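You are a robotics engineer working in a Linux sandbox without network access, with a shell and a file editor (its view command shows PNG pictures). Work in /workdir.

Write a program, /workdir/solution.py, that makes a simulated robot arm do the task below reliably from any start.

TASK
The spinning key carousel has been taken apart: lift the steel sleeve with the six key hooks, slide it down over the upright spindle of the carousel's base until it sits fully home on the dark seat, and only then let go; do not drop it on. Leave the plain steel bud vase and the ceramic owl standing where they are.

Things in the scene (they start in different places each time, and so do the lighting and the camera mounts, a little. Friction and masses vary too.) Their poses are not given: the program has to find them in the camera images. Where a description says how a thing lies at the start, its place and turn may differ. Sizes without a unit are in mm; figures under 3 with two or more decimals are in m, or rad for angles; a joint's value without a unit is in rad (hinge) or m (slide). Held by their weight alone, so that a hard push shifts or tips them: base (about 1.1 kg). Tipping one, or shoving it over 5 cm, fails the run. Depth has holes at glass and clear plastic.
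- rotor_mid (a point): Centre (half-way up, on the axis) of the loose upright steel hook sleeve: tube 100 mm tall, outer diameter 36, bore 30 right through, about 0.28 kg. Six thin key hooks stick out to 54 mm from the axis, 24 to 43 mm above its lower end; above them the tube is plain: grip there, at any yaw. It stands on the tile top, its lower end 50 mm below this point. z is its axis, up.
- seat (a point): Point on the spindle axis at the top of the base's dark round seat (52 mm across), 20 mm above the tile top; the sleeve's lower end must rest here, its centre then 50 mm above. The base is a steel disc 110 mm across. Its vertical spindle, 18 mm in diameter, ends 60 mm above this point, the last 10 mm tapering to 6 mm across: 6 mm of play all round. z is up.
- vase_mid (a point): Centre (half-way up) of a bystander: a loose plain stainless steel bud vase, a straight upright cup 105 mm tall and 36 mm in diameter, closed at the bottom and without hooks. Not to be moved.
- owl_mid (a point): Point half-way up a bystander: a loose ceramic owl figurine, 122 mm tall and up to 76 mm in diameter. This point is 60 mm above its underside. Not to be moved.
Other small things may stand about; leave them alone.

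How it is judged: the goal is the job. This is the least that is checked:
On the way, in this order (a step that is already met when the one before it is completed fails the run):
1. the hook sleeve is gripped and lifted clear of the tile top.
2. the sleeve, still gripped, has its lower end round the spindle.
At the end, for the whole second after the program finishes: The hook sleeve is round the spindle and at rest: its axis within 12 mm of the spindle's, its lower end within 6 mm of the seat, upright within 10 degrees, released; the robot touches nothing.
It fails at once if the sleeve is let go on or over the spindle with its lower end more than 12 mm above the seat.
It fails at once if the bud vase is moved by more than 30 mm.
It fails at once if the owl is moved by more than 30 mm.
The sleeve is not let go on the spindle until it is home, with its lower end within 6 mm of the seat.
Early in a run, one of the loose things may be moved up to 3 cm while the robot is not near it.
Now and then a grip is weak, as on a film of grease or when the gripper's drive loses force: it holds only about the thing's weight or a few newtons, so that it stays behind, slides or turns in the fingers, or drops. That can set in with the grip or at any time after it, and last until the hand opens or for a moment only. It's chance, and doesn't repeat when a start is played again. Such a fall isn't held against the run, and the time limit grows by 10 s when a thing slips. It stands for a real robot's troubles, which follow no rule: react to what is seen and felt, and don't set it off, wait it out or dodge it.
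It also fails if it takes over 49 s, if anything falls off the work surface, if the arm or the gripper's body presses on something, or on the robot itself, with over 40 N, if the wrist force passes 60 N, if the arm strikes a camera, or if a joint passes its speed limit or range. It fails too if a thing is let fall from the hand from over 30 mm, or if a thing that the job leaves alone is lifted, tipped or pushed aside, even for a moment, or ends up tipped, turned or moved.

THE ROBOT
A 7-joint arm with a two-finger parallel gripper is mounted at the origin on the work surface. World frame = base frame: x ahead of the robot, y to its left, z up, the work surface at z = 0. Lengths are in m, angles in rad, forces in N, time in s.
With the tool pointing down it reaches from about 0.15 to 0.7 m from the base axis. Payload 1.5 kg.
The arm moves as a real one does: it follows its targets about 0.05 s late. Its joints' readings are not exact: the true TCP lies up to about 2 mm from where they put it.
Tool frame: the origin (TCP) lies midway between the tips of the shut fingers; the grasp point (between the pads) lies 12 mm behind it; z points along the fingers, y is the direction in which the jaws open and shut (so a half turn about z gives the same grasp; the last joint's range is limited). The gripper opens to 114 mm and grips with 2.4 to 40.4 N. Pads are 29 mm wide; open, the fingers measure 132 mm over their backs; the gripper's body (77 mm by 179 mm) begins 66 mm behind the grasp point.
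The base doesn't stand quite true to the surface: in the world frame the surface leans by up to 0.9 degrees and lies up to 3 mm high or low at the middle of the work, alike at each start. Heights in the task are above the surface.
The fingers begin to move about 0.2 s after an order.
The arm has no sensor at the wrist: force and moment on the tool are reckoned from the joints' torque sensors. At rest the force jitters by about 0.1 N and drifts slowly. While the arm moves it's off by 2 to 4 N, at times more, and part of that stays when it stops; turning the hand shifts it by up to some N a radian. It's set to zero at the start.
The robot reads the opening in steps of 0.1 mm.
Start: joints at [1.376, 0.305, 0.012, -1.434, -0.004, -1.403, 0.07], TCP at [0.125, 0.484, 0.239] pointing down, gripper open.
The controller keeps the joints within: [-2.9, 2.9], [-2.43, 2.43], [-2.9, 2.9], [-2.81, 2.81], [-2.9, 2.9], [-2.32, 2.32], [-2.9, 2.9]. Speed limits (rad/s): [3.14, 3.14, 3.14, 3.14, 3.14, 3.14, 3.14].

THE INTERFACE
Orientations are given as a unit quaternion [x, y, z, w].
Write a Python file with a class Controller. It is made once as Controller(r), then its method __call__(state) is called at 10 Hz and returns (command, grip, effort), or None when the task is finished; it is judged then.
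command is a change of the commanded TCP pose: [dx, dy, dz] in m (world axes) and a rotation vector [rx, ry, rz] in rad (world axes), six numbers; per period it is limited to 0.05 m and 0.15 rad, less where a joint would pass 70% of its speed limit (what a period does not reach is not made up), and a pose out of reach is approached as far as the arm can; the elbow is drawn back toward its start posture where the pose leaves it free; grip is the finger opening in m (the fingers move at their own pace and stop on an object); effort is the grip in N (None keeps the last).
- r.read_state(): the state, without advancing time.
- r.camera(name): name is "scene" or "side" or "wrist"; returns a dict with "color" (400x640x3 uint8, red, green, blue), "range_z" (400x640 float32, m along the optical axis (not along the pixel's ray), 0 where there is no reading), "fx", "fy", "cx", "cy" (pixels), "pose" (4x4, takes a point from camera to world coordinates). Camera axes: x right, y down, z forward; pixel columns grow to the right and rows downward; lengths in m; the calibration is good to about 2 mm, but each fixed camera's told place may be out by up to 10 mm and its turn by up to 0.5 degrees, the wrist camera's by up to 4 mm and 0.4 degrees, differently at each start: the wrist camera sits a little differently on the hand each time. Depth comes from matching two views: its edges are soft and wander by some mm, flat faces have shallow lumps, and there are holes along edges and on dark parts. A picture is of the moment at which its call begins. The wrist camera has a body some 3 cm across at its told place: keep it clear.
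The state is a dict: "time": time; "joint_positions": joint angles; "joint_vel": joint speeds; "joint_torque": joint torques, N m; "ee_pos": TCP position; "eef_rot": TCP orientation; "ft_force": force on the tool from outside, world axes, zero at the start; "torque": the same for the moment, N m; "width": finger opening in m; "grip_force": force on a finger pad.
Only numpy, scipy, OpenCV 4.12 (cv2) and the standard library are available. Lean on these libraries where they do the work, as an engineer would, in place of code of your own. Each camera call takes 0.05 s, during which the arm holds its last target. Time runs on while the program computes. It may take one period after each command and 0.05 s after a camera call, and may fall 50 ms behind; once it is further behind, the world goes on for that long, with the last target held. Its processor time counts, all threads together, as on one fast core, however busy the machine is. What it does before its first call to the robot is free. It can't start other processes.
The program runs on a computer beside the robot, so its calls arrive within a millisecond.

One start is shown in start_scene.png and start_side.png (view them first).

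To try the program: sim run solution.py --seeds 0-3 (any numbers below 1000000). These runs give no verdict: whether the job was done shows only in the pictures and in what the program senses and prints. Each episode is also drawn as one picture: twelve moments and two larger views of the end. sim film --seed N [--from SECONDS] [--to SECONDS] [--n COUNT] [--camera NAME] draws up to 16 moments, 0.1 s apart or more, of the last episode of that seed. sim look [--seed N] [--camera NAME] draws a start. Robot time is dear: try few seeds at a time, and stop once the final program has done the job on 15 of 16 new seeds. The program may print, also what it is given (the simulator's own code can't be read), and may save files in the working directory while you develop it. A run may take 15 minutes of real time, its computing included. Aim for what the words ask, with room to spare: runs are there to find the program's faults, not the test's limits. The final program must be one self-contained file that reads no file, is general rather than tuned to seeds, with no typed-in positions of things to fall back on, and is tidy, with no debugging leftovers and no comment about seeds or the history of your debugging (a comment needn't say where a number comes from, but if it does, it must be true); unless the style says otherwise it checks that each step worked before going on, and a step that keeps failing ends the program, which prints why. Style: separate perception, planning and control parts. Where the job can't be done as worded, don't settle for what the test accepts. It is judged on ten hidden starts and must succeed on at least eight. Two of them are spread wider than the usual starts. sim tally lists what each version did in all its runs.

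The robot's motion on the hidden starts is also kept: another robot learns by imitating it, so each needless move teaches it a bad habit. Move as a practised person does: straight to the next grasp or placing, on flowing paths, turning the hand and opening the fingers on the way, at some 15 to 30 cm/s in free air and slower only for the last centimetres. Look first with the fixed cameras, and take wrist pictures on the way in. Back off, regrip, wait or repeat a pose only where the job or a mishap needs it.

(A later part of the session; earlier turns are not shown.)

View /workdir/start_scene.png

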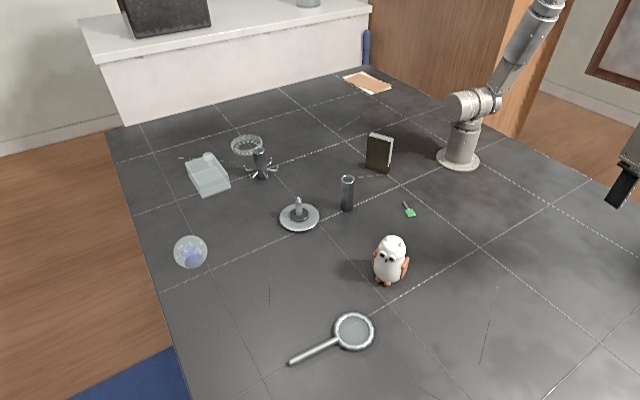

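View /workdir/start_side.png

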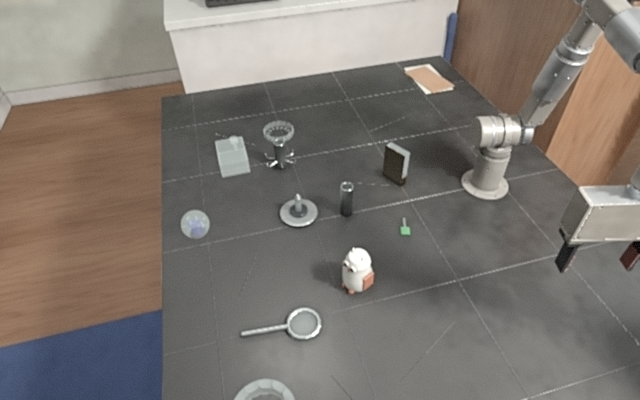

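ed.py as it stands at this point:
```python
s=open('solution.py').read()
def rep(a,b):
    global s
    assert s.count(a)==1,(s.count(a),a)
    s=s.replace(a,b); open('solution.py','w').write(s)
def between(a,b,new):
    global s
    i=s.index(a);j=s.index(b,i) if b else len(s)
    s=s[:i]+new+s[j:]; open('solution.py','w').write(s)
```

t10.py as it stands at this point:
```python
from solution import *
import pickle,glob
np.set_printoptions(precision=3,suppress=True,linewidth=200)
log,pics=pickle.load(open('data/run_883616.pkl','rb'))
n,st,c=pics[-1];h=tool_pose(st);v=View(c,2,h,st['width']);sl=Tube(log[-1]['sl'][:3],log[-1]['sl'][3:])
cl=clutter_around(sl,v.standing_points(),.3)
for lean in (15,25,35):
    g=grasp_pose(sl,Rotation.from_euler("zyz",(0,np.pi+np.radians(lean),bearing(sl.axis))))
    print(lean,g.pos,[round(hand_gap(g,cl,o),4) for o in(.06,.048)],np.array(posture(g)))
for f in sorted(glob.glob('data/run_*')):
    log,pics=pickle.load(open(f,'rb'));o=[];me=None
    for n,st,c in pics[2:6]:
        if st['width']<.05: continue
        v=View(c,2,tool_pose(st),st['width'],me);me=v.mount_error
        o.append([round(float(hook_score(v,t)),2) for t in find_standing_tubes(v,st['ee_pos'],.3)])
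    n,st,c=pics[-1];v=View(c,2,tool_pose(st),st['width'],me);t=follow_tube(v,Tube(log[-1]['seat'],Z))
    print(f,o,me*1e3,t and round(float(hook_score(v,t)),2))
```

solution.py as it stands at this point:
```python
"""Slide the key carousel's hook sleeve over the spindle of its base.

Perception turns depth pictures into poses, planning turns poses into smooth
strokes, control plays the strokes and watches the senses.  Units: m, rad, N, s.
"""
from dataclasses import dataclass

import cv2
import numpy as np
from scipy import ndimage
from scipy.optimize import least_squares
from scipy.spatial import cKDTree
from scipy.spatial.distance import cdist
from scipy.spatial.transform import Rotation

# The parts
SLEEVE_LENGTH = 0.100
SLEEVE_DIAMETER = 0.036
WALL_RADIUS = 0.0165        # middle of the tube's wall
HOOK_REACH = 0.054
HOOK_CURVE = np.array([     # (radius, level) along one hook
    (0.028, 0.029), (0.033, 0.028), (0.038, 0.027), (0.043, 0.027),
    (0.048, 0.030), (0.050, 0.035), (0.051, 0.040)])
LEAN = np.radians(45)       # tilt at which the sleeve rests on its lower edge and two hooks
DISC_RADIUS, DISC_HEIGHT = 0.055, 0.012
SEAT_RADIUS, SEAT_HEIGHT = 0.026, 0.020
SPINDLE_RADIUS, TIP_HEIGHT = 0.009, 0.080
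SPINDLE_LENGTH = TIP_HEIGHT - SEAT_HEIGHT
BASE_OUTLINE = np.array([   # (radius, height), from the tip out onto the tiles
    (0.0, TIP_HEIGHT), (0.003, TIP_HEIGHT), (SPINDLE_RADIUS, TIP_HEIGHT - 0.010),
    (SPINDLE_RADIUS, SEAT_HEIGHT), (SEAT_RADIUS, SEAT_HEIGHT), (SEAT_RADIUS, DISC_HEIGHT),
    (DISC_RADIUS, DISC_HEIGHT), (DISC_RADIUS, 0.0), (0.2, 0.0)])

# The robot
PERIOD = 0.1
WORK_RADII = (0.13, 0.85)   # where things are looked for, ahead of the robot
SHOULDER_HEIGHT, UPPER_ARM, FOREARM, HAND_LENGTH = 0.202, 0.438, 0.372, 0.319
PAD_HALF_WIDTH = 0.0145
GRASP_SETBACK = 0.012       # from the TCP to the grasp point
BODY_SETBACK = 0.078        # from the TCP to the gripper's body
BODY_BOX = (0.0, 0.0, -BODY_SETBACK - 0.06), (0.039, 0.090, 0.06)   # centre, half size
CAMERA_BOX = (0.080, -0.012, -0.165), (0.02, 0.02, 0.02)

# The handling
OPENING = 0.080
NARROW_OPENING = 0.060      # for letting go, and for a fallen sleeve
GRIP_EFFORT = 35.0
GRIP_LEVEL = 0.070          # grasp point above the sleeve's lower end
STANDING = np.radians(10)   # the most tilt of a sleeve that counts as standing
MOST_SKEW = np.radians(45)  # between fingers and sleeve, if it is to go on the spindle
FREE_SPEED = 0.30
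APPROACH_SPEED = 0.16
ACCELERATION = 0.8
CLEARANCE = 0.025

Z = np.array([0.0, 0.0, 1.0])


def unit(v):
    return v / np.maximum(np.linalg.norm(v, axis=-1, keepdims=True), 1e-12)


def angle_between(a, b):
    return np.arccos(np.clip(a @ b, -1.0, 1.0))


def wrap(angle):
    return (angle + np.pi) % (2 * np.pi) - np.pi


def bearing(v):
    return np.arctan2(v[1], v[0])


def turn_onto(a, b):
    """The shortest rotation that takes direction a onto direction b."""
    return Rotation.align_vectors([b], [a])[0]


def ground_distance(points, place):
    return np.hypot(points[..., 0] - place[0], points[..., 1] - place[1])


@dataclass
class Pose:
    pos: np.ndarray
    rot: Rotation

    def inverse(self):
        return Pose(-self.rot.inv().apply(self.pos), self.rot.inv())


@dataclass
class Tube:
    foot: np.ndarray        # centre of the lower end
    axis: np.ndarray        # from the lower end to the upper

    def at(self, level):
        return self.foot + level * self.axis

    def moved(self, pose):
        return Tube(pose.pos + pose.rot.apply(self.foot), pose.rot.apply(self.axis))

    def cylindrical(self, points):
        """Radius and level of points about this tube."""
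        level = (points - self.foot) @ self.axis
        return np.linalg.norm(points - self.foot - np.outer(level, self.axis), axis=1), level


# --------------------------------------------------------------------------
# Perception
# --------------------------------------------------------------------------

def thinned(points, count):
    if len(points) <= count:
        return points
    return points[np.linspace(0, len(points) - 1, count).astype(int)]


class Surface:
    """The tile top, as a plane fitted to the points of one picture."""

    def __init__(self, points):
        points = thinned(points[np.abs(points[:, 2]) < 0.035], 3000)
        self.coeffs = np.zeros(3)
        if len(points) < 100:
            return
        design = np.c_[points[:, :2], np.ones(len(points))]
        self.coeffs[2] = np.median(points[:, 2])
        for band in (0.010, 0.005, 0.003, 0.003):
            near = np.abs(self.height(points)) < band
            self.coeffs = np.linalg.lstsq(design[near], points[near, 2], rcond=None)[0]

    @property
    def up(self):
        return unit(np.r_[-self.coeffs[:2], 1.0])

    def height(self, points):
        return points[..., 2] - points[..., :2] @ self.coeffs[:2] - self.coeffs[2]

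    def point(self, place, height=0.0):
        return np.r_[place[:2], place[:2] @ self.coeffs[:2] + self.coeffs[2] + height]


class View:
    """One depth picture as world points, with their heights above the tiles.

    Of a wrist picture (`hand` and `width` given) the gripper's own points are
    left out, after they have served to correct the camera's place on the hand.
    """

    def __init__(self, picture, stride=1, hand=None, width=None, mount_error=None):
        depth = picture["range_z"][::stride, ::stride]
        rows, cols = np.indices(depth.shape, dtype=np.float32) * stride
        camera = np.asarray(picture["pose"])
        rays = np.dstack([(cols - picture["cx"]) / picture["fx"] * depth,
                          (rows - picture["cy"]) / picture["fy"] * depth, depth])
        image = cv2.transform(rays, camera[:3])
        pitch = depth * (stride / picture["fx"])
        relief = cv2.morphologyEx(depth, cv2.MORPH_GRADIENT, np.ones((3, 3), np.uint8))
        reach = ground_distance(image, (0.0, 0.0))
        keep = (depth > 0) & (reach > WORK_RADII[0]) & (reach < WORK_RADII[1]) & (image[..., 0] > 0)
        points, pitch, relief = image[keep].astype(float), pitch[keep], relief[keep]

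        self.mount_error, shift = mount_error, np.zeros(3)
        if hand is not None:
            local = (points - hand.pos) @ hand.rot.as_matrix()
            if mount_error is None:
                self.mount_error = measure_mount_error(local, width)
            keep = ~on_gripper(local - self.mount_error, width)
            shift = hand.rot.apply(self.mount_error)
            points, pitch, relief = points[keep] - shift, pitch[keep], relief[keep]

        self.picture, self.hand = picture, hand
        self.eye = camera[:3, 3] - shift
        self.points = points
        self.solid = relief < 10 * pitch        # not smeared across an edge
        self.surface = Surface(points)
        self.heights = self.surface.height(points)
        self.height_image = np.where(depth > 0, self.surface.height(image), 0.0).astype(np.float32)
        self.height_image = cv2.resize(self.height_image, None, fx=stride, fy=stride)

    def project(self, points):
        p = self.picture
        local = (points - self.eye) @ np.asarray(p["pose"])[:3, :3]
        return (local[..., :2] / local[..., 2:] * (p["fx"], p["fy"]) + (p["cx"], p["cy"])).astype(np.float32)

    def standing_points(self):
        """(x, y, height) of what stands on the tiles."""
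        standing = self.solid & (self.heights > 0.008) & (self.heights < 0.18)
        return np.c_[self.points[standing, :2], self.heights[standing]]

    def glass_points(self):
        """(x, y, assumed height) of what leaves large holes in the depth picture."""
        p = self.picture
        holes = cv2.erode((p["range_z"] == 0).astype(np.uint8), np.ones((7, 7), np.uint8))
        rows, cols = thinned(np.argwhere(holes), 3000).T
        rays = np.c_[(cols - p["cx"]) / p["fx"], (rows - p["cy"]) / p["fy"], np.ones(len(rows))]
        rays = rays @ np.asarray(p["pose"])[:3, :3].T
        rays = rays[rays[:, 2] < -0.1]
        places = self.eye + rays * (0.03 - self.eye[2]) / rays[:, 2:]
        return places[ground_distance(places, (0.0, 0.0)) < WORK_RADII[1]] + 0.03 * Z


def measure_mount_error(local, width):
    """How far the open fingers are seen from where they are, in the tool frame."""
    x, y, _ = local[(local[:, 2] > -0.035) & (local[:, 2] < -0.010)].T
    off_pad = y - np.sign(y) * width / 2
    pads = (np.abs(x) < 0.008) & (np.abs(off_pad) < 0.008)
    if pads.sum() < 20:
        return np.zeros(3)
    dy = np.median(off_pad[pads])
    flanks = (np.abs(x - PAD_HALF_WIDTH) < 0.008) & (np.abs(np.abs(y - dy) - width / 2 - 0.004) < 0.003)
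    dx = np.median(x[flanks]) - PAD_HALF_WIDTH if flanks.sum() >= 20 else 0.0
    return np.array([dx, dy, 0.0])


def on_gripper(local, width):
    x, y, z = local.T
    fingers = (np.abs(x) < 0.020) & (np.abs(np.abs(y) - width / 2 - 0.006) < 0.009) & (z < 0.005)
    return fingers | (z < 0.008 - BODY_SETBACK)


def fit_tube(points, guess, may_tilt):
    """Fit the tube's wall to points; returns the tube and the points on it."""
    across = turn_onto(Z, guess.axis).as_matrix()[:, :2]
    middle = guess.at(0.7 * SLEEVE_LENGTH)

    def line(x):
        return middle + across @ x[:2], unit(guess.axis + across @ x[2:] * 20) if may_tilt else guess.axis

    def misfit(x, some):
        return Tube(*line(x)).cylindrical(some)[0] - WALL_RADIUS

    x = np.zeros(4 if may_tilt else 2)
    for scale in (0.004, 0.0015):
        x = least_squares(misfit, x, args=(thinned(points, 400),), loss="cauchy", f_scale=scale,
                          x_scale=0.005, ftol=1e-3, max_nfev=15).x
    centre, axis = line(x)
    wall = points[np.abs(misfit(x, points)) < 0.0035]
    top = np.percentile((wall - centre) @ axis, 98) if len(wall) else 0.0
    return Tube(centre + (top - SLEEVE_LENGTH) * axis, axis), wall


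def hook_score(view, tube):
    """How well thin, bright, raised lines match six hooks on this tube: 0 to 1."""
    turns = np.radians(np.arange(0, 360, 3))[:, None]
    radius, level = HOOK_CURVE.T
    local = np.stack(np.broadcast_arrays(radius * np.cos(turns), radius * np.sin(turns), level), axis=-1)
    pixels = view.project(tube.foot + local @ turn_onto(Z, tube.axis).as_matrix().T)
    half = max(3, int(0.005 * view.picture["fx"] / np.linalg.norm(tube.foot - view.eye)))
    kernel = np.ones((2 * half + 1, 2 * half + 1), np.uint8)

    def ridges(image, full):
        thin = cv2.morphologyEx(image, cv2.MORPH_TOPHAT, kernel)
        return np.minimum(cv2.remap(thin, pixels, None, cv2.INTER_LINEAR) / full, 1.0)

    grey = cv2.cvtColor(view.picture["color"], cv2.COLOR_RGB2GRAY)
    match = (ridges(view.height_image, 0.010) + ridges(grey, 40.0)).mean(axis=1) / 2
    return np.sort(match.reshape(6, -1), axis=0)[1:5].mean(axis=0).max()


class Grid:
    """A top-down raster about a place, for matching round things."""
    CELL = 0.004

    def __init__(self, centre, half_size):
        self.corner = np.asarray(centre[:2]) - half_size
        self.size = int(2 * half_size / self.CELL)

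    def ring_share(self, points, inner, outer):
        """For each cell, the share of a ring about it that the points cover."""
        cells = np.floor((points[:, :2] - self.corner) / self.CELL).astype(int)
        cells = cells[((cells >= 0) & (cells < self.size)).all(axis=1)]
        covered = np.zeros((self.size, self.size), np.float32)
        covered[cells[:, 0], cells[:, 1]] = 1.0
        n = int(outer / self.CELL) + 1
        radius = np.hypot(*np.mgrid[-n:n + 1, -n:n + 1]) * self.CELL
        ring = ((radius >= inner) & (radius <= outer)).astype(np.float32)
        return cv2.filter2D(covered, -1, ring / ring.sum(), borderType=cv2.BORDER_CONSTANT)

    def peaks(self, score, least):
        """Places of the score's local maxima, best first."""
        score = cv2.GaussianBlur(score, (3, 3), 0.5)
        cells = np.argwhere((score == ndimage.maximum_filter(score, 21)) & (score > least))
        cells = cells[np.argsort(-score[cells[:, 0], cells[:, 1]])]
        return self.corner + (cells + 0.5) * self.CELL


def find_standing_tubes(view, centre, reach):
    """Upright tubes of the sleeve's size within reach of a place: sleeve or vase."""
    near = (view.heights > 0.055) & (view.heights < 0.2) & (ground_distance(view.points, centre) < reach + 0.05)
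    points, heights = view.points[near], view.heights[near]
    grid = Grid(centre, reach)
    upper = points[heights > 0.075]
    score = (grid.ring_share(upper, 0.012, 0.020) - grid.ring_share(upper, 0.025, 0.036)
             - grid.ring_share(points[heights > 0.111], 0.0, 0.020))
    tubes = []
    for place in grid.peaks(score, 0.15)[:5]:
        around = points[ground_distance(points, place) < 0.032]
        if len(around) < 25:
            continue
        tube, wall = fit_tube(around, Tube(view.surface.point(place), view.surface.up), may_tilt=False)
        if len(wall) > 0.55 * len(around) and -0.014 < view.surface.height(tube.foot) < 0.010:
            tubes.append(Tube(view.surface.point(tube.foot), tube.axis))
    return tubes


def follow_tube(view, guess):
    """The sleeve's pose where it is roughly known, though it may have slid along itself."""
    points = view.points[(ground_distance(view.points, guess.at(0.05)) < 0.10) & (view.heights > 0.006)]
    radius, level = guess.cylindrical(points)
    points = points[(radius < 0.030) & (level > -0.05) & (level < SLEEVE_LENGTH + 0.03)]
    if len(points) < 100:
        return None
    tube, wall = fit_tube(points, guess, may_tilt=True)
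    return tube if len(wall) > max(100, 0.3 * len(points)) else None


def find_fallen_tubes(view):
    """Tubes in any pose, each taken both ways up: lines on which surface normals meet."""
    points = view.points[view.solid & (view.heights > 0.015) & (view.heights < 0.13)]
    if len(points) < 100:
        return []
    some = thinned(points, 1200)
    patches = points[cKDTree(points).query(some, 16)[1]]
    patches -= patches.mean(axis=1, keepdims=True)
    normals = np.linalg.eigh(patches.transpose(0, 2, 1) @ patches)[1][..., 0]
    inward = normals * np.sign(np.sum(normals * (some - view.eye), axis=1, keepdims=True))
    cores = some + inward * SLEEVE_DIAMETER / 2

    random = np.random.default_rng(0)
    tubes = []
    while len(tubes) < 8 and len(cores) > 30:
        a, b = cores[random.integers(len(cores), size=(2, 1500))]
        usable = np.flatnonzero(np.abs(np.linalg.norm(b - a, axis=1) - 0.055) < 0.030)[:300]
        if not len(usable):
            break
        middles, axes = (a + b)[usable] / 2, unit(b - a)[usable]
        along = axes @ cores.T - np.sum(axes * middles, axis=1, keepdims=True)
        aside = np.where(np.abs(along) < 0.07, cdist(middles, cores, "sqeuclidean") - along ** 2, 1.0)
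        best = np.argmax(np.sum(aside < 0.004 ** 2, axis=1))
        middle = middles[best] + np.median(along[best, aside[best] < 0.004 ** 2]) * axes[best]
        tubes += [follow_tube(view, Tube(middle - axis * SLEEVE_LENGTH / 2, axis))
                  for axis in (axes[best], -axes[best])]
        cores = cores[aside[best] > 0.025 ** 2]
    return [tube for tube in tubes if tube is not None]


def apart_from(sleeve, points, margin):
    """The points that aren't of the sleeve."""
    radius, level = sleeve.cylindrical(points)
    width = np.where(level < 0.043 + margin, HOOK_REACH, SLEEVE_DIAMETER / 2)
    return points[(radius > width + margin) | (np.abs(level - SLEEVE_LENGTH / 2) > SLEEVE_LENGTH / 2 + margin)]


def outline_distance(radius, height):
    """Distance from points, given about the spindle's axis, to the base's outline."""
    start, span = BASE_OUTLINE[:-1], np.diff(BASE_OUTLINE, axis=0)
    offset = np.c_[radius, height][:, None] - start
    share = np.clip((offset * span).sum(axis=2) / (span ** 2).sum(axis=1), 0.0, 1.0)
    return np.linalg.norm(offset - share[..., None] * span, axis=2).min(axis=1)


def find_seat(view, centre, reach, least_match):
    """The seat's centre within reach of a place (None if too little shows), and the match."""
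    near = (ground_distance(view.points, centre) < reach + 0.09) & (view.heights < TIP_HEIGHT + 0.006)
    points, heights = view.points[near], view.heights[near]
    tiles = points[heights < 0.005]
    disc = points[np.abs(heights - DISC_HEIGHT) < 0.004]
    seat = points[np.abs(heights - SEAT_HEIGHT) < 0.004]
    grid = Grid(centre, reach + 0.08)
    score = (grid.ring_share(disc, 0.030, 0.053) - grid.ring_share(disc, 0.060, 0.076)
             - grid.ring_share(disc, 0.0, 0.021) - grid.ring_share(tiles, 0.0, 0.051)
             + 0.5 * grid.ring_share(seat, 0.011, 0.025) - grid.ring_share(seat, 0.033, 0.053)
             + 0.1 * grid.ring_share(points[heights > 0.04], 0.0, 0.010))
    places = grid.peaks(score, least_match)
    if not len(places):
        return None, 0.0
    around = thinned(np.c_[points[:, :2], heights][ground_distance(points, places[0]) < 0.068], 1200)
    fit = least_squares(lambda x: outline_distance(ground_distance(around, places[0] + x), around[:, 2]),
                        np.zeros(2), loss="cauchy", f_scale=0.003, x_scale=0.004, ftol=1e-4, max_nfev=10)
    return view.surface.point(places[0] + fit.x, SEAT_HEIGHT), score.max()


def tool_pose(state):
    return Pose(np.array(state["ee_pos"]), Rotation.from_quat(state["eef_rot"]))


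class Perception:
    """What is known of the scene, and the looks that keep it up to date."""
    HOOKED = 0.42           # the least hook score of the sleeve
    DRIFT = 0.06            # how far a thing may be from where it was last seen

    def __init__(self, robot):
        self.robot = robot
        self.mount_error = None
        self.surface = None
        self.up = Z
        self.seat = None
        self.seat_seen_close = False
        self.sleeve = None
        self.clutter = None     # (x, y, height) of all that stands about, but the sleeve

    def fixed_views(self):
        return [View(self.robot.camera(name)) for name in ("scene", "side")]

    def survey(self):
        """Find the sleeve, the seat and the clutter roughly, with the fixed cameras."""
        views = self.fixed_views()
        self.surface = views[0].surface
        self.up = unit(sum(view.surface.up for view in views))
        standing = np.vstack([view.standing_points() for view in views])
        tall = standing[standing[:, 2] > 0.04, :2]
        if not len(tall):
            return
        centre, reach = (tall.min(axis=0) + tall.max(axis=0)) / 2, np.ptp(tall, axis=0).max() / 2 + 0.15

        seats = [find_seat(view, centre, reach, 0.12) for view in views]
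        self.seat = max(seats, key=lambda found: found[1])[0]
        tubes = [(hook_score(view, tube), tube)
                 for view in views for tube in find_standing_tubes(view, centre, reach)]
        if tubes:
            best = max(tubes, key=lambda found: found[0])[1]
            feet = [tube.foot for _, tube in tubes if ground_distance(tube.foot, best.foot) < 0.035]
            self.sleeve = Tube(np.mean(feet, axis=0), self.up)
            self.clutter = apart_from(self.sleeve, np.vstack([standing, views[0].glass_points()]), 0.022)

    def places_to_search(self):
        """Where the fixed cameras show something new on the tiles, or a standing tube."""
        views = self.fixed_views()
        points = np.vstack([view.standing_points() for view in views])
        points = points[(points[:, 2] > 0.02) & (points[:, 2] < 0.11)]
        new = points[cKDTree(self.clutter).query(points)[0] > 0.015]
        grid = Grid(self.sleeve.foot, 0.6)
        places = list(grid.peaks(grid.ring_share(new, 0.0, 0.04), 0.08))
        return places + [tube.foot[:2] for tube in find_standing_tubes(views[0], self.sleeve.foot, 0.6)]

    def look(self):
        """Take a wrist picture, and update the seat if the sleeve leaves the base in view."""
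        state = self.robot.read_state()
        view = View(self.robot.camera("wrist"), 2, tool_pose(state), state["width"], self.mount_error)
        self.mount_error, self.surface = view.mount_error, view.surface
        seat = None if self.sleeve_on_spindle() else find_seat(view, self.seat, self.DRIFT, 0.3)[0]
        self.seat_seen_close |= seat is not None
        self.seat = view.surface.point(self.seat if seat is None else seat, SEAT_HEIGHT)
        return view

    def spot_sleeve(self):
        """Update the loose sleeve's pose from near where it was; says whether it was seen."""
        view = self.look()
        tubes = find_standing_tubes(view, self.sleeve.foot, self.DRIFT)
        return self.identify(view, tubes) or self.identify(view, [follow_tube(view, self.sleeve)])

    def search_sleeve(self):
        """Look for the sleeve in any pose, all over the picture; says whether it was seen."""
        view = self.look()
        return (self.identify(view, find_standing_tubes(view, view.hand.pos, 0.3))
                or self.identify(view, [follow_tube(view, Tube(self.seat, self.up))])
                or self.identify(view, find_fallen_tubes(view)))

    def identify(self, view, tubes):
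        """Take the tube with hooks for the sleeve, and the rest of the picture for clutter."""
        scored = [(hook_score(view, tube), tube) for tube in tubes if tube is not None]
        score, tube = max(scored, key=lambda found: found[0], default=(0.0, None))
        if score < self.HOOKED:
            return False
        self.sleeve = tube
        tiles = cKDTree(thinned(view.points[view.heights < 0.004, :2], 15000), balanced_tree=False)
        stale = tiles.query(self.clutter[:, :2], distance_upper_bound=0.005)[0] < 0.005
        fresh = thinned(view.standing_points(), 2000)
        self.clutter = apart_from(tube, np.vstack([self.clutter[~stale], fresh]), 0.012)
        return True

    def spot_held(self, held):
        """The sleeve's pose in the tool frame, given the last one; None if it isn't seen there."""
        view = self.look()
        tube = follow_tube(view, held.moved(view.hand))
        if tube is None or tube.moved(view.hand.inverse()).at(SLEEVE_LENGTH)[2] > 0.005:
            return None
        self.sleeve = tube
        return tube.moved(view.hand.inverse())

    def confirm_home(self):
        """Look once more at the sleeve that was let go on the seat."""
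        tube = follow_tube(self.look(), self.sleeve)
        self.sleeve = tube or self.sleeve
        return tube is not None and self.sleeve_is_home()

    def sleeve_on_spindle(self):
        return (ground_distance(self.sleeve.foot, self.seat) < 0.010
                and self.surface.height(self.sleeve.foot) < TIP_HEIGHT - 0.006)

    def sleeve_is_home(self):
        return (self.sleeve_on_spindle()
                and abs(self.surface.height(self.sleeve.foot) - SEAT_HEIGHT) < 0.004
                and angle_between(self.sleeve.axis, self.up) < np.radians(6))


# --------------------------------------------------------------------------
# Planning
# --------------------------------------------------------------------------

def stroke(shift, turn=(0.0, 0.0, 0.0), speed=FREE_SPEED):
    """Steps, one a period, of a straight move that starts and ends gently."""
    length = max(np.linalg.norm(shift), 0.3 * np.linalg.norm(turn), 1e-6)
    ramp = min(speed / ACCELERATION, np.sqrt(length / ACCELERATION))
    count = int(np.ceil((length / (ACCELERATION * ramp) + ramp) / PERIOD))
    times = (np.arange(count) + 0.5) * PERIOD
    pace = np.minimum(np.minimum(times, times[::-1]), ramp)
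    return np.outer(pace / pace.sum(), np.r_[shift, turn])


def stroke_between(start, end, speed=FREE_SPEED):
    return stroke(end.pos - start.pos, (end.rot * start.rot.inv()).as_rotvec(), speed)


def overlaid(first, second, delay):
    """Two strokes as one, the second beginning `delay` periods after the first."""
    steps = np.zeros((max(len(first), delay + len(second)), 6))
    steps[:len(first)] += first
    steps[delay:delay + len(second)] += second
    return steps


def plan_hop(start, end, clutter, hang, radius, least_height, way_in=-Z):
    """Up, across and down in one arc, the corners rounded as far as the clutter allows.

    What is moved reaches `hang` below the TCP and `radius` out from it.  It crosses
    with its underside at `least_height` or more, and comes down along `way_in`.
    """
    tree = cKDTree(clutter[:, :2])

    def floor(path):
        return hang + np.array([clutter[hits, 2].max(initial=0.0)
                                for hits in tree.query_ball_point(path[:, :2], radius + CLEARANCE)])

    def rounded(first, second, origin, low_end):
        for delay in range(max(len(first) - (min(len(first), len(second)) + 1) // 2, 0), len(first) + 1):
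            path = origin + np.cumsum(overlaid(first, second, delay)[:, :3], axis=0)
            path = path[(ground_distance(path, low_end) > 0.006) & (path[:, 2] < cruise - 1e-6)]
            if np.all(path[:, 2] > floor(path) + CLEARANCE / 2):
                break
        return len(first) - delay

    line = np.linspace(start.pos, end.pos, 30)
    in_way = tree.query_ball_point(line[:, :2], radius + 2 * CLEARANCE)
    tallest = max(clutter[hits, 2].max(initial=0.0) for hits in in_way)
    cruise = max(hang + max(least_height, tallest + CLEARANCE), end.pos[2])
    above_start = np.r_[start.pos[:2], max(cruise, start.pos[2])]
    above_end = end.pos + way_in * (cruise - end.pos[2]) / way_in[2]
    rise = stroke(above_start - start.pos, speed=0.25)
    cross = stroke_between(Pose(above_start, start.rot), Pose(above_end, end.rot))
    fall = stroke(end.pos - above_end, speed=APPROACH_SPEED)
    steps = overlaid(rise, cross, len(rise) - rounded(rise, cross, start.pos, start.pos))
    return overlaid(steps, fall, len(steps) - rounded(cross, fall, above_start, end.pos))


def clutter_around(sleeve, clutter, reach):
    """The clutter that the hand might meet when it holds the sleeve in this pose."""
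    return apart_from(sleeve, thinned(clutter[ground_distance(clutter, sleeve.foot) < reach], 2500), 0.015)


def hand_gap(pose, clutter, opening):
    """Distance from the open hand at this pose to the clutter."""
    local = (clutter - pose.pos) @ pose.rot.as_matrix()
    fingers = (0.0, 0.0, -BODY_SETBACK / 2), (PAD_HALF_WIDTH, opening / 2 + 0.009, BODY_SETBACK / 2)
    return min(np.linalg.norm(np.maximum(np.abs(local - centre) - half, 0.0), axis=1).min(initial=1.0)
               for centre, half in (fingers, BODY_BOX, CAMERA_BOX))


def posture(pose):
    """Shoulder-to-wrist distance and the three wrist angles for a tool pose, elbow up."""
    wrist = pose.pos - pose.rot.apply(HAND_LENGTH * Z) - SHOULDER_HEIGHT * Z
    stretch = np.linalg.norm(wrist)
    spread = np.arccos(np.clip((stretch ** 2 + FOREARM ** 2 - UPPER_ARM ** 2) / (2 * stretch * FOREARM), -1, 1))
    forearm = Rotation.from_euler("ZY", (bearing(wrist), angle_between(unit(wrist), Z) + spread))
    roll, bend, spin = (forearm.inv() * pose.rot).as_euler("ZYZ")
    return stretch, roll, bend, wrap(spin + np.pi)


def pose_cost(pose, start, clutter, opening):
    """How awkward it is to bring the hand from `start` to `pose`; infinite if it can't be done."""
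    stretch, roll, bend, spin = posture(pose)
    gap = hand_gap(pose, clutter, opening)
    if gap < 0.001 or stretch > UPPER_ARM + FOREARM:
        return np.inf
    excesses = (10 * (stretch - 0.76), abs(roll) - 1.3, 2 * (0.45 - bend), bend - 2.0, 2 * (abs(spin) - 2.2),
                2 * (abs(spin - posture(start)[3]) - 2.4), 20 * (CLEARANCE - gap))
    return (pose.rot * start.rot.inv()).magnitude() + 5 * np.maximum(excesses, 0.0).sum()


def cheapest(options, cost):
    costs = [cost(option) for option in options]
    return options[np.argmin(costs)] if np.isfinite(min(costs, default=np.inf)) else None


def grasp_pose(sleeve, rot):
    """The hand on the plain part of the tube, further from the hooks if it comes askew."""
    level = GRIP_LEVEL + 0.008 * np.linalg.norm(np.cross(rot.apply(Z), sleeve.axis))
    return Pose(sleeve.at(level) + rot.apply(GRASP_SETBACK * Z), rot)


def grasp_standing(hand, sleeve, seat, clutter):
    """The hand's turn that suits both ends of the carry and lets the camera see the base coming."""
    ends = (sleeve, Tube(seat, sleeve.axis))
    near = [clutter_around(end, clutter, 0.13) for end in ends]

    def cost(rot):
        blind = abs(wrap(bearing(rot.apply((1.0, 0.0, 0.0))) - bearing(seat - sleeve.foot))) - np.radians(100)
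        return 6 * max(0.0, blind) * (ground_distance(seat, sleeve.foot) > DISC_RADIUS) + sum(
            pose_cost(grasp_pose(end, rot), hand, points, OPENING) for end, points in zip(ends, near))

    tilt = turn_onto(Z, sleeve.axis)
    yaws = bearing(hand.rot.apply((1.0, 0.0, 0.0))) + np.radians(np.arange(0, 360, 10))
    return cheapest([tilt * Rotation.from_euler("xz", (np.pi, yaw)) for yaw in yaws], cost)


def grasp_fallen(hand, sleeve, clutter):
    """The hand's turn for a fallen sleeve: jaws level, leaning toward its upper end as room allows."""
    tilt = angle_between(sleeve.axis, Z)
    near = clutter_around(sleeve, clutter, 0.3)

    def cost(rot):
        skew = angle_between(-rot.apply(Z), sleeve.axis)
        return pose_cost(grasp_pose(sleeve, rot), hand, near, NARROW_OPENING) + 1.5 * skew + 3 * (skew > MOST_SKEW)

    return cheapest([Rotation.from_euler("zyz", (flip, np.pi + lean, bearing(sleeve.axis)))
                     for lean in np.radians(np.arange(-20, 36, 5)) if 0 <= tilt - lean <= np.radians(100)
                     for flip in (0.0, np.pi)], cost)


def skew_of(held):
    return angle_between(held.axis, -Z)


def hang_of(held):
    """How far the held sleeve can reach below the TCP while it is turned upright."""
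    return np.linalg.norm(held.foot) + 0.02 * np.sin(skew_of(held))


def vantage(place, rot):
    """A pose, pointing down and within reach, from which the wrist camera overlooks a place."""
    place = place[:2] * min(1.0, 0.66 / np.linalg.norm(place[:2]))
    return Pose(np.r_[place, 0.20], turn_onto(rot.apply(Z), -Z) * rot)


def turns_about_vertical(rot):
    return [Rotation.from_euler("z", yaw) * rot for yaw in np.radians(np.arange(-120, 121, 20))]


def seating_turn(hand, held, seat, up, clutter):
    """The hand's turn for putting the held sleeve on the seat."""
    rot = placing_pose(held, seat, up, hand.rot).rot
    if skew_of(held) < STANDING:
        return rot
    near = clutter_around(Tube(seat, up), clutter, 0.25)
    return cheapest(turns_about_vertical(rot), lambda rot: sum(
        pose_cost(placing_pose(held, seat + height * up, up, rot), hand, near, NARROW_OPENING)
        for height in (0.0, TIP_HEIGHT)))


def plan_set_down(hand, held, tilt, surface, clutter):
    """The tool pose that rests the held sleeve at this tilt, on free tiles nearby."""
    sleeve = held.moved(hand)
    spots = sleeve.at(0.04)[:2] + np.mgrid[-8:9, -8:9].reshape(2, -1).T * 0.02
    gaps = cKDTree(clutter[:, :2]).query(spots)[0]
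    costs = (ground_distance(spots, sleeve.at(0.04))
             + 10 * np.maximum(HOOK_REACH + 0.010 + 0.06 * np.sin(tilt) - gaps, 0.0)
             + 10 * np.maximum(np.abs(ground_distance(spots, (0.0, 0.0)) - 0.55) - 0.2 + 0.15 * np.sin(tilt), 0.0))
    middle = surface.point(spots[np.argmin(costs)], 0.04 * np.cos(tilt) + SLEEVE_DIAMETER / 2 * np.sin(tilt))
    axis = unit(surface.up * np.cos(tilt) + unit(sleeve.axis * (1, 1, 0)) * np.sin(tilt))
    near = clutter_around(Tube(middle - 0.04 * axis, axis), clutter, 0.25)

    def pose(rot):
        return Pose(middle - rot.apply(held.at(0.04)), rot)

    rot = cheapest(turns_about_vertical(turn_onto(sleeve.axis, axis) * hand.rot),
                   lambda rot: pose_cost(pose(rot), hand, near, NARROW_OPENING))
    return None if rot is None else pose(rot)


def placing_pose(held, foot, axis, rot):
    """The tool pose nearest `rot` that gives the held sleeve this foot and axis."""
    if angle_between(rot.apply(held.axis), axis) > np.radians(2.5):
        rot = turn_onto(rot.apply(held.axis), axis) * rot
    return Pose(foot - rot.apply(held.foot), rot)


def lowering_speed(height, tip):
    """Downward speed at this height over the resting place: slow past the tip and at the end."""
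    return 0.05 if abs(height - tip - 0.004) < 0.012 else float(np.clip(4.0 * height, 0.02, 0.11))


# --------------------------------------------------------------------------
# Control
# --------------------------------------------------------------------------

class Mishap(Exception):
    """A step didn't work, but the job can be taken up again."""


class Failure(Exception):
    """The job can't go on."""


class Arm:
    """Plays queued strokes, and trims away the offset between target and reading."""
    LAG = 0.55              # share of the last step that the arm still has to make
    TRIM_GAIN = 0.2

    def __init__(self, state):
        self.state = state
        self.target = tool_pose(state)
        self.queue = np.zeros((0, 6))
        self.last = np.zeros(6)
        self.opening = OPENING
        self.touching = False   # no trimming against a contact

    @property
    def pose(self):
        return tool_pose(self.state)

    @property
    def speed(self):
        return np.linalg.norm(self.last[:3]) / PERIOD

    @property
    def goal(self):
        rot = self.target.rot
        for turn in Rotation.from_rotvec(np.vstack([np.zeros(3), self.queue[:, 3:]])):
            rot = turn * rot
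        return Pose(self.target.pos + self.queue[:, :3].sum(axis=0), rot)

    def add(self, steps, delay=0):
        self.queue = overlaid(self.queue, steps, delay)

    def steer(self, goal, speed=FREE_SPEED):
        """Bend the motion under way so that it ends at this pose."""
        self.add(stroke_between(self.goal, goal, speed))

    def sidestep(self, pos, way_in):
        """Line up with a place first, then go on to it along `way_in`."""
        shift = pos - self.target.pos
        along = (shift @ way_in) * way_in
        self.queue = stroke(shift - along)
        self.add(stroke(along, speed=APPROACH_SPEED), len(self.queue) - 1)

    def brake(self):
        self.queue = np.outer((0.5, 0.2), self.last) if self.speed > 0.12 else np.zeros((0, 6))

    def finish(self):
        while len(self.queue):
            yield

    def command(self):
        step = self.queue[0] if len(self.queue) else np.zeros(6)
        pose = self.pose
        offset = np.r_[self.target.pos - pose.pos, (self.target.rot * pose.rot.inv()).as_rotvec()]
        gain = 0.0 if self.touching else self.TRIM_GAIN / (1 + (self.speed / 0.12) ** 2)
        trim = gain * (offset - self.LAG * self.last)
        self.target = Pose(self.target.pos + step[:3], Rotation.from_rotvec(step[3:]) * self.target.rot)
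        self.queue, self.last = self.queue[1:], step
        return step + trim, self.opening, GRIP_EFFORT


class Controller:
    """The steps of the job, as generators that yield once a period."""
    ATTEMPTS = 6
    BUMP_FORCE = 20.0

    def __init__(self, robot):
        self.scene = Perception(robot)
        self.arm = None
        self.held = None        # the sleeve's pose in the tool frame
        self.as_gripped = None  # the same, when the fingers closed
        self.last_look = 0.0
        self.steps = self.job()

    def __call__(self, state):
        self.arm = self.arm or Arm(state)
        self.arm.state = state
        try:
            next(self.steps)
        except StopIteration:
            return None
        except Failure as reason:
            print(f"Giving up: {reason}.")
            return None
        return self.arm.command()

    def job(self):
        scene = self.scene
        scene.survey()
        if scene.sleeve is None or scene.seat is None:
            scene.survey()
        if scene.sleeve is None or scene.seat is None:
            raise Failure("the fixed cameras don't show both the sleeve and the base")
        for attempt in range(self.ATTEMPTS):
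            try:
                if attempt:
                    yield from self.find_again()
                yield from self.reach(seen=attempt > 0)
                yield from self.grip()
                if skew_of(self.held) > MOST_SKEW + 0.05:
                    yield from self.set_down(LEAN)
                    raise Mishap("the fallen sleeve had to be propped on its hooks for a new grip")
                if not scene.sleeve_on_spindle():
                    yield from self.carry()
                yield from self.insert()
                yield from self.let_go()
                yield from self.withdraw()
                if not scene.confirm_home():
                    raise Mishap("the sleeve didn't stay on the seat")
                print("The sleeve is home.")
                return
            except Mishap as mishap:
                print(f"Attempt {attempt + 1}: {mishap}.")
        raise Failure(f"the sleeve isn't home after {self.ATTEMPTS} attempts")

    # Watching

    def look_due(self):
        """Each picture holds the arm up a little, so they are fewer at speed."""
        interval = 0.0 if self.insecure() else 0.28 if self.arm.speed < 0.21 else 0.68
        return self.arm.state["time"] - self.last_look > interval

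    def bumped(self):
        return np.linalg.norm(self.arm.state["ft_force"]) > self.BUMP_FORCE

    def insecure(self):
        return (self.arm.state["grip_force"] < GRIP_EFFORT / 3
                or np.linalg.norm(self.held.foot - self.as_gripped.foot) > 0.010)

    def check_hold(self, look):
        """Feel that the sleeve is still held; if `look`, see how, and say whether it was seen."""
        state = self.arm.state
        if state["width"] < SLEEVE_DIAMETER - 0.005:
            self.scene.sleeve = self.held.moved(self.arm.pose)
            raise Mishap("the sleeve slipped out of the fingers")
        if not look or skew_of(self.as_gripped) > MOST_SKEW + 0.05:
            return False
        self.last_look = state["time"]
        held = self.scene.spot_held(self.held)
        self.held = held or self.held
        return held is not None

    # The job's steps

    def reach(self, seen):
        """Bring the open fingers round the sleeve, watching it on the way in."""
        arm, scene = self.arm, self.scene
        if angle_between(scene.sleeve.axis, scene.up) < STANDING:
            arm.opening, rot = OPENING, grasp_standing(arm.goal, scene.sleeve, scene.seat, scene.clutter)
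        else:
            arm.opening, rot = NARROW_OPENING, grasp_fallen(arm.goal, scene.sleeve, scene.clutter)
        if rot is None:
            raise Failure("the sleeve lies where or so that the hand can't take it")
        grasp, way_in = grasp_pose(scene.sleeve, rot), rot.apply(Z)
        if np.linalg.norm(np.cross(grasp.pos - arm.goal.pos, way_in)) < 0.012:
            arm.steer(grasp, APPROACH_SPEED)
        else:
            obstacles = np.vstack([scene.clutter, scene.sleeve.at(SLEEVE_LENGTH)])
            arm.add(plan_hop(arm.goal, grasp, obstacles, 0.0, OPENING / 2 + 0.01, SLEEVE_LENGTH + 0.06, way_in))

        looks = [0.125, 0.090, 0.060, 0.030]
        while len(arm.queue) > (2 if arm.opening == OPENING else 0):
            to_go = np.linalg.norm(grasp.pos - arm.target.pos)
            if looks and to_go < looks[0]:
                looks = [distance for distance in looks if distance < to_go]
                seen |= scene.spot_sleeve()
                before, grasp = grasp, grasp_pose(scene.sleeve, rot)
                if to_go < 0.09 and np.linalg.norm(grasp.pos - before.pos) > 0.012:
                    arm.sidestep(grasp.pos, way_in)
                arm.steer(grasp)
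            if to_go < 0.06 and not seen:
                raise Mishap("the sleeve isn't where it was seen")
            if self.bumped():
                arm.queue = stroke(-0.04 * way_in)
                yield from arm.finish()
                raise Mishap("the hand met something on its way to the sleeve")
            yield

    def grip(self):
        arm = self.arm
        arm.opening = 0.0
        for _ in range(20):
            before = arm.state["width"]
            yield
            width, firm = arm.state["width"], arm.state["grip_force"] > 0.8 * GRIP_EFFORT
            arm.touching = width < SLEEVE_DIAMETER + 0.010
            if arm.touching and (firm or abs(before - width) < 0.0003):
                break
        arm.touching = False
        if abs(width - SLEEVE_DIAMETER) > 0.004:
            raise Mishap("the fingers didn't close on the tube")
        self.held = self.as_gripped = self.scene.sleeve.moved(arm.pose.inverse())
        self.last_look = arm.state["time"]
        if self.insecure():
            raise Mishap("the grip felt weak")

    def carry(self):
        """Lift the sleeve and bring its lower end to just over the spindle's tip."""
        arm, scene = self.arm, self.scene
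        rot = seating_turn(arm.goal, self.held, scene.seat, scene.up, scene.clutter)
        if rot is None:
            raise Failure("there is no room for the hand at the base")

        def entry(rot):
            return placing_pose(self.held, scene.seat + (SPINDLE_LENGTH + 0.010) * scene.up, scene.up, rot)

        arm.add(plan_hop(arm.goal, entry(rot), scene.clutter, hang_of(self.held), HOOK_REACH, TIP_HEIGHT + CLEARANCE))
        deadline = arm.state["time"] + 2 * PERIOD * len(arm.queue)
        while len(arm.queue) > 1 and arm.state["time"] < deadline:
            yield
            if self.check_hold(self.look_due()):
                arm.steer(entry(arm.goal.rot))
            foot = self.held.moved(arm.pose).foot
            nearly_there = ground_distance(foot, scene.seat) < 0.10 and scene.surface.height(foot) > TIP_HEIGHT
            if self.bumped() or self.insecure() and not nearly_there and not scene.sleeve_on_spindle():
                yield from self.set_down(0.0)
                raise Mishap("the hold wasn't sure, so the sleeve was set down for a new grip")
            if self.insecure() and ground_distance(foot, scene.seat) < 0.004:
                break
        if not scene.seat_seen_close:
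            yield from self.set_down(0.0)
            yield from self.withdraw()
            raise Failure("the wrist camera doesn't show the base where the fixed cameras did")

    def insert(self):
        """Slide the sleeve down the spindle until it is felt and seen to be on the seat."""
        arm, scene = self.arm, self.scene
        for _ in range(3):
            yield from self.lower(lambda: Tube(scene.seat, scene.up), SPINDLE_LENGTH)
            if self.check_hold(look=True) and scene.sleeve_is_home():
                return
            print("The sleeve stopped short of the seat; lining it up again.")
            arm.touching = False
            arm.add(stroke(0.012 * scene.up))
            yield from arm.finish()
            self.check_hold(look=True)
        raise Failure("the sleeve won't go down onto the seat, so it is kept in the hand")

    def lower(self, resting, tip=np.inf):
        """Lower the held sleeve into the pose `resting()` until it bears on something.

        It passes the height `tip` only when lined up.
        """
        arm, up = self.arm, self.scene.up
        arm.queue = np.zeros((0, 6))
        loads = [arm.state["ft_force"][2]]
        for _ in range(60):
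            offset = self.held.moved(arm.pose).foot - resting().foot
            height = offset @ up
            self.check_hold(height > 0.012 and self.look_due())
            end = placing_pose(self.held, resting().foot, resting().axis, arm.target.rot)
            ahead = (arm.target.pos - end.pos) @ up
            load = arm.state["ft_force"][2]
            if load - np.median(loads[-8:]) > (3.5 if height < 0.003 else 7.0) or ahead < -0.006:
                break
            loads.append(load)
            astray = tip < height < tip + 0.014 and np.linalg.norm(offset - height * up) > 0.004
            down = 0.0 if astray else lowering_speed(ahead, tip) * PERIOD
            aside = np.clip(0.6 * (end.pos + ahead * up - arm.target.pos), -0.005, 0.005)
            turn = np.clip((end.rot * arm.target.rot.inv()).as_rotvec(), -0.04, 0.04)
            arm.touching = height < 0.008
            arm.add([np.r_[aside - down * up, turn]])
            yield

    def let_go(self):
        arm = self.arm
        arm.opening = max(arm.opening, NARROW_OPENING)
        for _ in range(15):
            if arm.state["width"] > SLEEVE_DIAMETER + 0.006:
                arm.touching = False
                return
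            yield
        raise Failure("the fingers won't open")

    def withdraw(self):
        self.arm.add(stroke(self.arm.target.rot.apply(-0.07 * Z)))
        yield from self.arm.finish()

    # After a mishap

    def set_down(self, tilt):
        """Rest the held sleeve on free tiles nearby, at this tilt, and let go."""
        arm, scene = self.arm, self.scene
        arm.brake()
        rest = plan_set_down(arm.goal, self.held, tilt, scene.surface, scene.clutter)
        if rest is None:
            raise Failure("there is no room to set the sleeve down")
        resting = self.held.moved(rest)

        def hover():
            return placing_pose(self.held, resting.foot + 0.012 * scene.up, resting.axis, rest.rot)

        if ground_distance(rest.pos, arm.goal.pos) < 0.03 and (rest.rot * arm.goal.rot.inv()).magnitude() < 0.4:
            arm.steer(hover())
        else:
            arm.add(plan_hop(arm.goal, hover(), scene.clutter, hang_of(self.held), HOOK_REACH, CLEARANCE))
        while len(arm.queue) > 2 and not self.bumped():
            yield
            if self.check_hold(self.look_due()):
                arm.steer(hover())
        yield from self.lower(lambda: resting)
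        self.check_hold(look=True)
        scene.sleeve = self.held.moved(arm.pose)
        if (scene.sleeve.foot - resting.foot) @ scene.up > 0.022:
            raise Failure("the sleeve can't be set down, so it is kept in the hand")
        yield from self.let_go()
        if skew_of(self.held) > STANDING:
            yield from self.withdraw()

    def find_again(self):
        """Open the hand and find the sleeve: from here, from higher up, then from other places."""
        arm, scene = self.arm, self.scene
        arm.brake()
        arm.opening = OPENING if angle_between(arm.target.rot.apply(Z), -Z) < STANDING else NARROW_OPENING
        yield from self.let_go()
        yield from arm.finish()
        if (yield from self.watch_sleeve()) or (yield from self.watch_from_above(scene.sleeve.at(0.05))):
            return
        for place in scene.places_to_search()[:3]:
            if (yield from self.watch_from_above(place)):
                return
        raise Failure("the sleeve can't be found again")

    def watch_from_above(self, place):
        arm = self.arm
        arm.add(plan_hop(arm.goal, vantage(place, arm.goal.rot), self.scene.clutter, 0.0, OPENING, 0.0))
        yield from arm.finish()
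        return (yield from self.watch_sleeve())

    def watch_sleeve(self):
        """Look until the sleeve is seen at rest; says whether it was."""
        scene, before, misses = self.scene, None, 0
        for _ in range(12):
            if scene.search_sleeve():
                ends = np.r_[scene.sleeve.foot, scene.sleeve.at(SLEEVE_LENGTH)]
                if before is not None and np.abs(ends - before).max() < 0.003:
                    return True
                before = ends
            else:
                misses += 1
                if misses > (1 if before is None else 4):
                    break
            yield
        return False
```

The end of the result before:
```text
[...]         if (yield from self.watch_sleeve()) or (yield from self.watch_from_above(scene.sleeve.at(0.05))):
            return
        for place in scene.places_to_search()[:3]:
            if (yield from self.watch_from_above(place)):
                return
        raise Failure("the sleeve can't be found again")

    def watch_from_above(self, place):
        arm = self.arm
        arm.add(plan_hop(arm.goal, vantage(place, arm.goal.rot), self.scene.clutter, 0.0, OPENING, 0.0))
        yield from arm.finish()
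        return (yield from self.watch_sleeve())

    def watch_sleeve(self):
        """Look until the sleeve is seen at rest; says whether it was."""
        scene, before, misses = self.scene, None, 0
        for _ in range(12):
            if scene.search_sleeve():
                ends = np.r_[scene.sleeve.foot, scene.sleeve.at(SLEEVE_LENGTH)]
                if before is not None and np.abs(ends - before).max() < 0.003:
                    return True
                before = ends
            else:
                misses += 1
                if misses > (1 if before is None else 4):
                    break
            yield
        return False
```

```bash
cd /workdir; python3 - <<'E'
from ed import *
between('        """Take a wrist picture, and update','    def spot_sleeve','''        """Take a wrist picture, and update the seat from it.

        A sleeve on the spindle hides much of the base, so then only a large shift is believed.
        """
        state = self.robot.read_state()
        view = View(self.robot.camera("wrist"), 2, tool_pose(state), state["width"], self.mount_error)
        self.mount_error, self.surface = view.mount_error, view.surface
        seat, _ = find_seat(view, self.seat, self.DRIFT, 0.3)
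        if seat is not None and (not self.sleeve_on_spindle() or ground_distance(seat, self.seat) > 0.012):
            self.seat, self.seat_seen_close = seat, True
        self.seat = view.surface.point(self.seat, SEAT_HEIGHT)
        return view

''')
rep('''                if skew_of(self.held) > MOST_SKEW + 0.05:
                    yield from self.set_down(LEAN)
                    raise Mishap("the fallen sleeve had to be propped on its hooks for a new grip")
''','''                if self.held_crosswise():
                    print("Propping the fallen sleeve on its hooks for a new grip.")
                    yield from self.set_down(LEAN)
                    continue
''')
rep("if not look or skew_of(self.as_gripped) > MOST_SKEW + 0.05:","if not look or self.held_crosswise():")
rep('''    def insecure(self):
''','''    def held_crosswise(self):
        return skew_of(self.as_gripped) > MOST_SKEW + np.radians(3)

    def insecure(self):
        """Whether the grip feels weak, or the sleeve has moved in the fingers."""
''')
rep('''            arm.add(stroke(0.012 * scene.up))
''','''            below_tip = TIP_HEIGHT - scene.surface.height(scene.sleeve.foot)
            arm.add(stroke((0.012 + (0.0 if scene.sleeve_on_spindle() else max(below_tip, 0.0))) * scene.up))
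''')
between('''            offset = self.held.moved(arm.pose).foot - resting().foot''','''            aside = np.clip''','''            foot = self.held.moved(arm.pose).foot
            self.check_hold((foot - resting().foot) @ up > 0.012 and self.look_due())
            offset = self.held.moved(arm.pose).foot - resting().foot
            height, astray = offset @ up, np.linalg.norm(np.cross(offset, up))
            end = placing_pose(self.held, resting().foot, resting().axis, arm.target.rot)
            ahead = (arm.target.pos - end.pos) @ up
            load = arm.state["ft_force"][2]
            bears = load - np.median(loads[-8:]) > (3.5 if height < 0.003 else 7.0)
            if bears or ahead < -0.006 or (height < tip and astray > 0.012):
                break
            loads.append(load)
            waiting = tip < height < tip + 0.014 and astray > 0.004
            down = 0.0 if waiting else lowering_speed(ahead, tip) * PERIOD
''')
rep("tip=np.inf):","tip=-np.inf):")
rep("It passes the height `tip` only when lined up.","It passes the height `tip` only when lined up, and stops if it is out of line below it.")
rep("if self.bumped() or self.insecure() and not nearly_there and not scene.sleeve_on_spindle():","if self.bumped() or (self.insecure() and not nearly_there and not scene.sleeve_on_spindle()):")
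rep('''        scene.survey()
        if scene.sleeve is None or scene.seat is None:
            scene.survey()
        if scene.sleeve is None or scene.seat is None:
            raise''','''        for _ in range(2):
            scene.survey()
            if scene.sleeve is not None and scene.seat is not None:
                break
        else:
            raise''')
E
cat > t11.py <<'E'
from solution import *
import pickle,glob
for f in sorted(glob.glob('data/run_*')):
    log,pics=pickle.load(open(f,'rb'));o=[]
    n,st,c=pics[2];me=View(c,2,tool_pose(st),st['width']).mount_error
    for n,st,c in pics[-6:]:
        v=View(c,2,tool_pose(st),st['width'],me);s,m=find_seat(v,log[-1]['seat'],.06,.3)
        o.append('-' if s is None else '%.1f(%.2f)'%(1e3*ground_distance(s,log[-1]['seat']),m))
    print(f,*o)
E
python3 t11.py
cat > inject2.py <<'E'

_D=Controller
class Controller(_D):
    def __init__(s,r):
        super().__init__(r); s._m=None; s._done=False; s._act=False
        sv=s.scene.survey
        def survey():
            sv(); k=int(abs(s._r.pics[0][2]['pose'][0,3])*1e6); s._m=MODES[k]; print('mode',s._m)
            if s._m=='vase': s.scene.sleeve=Tube(np.array([.449,.231,0]),s.scene.up)
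        s.scene.survey=survey
    def __call__(s,st):
        if s._m=='grease' and not s._done and s._phase().startswith(('grip','carry')):
            s._act=True; st=dict(st)
            if st['width']<.039: st['grip_force']=35.
            if st['ee_pos'][2]>.104: s._done=True
        if isinstance(s._m,float) and not s._done:
            if s._phase().startswith('carry') and not s._act:
                s._act=True; s._fs=fs=find_seat
                def bad(*a):
                    p,m=fs(*a); return (None if p is None else p+[s._m,0,0]),m
                globals()['find_seat']=bad
            if s._act and s._phase().startswith('insert') and (st['ee_pos'][2]<.125 or 'finish' in s._phase() or st['ft_force'][2]>3):
                globals()['find_seat']=s._fs; s._done=True
        return super().__call__(st)
    def _tweak(s,st,o):
        if o is not None and s._m=='grease' and s._act and not s._done:
            if o[1]>.04: s._done=True
            else: o=(o[0],.0375,o[2])
        return o
MODES={901515:'vase',885067:'grease',896828:.015,881897:.03}
E
cat solution.py harness.py inject2.py > dev.py; for s in 12-14 6; do sim run dev.py --seeds $s | grep -v printed: | sed 's/(forces.*limit)//'; done
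```

```text
data/run_872275.pkl 0.8(1.09) 0.6(0.78) 0.4(0.70) 0.3(0.68) 1.1(0.67) 1.0(0.85)
data/run_873241.pkl 2.8(1.16) 1.9(0.99) 1.9(0.95) 0.3(0.79) 3.1(0.65) 1.8(0.79)
data/run_879340.pkl 0.9(1.46) 0.9(0.97) 0.6(0.94) 0.7(0.89) 3.7(0.75) 0.8(0.80)
data/run_881897.pkl 3.1(0.90) 2.9(0.96) 2.8(0.95) 0.3(0.81) 0.4(0.71) 3.1(0.79)
data/run_882344.pkl 0.6(0.87) 0.3(0.71) 0.6(0.71) 0.9(0.67) 1.5(0.66) 1.0(0.88)
data/run_883616.pkl - - 2.4(1.54) 2.4(1.25) 0.4(1.20) 0.2(1.18)
data/run_884266.pkl 0.4(1.37) 0.2(1.28) 0.1(1.19) 2.0(0.96) 5.6(0.94) 5.0(0.88)
data/run_885067.pkl 0.5(1.06) 0.4(0.94) 0.1(0.88) 2.5(0.79) 4.7(0.72) 0.9(0.83)
data/run_887488.pkl 0.1(0.87) 0.4(0.72) 0.4(0.63) 0.8(0.61) 1.1(0.62) 0.2(0.90)
data/run_894955.pkl 2.9(1.02) 2.5(0.98) 2.1(0.86) 0.9(0.76) 0.7(0.69) 2.8(0.81)
data/run_896828.pkl 2.2(1.13) 2.1(0.96) 1.8(0.89) 0.3(0.75) 1.9(0.69) 2.3(0.79)
data/run_897259.pkl 0.8(0.39) 1.7(0.35) 0.2(0.36) - 0.4(0.32) 1.7(0.82)
data/run_897794.pkl 0.4(0.88) 0.9(0.62) 0.4(0.74) 0.3(0.64) 1.6(0.64) 0.3(0.88)
data/run_901515.pkl 2.5(0.98) 2.6(0.90) 2.3(0.95) 0.6(0.85) 1.8(0.69) 2.3(0.81)
data/run_914700.pkl 1.1(0.89) 1.8(0.80) 1.9(0.82) 0.9(0.84) 2.3(0.76) 1.9(0.84)
seed 12: ran (21.31 s, 0.66 s of it while the program computed)
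  peaks : {'wrist_N': 16.98, 'joint_speed': 0.59}
    mode grease
    Attempt 1: the hold wasn't sure, so the sleeve was set down for a new grip.
    Attempt 2: the fingers didn't close on the tube.
    The sleeve is home.
    log 885067 off 0.9 h 19.4 tilt 1.0 pics 35 hang [54. 96.]
seed 13: ran (10.33 s, 0.13 s of it while the program computed)
  peaks : {'wrist_N': 7.07, 'joint_speed': 0.32}
    mode vase
    Attempt 1: the sleeve isn't where it was seen.
    The sleeve is home.
    log 901515 off 1.6 h 20.1 tilt 1.6 pics 18 hang [56. 56.]
seed 14: ran (10.57 s, 0.12 s of it while the program computed)
  peaks : {'wrist_N': 15.17, 'joint_speed': 0.25}
    mode 0.015
    The sleeve stopped short of the seat; lining it up again.
    The sleeve is home.
    log 896828 off 0.5 h 20.2 tilt 1.4 pics 17 hang [55. 56.]
seed 12 drawn, picture: /workdir/pics/film_61_12.png
seed 13 drawn, picture: /workdir/pics/film_61_13.png
seed 14 drawn, picture: /workdir/pics/film_61_14.png
3 run
seed 6: ran (11.75 s, 0.1 s of it while the program computed)
  peaks : {'wrist_N': 7.64, 'joint_speed': 0.41}
    mode 0.03
    The sleeve stopped short of the seat; lining it up again.
    The sleeve is home.
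    log 881897 off 1.2 h 20.0 tilt 0.9 pics 21 hang [56. 59.]
seed 6 drawn, picture: /workdir/pics/film_62_6.png
1 run
```

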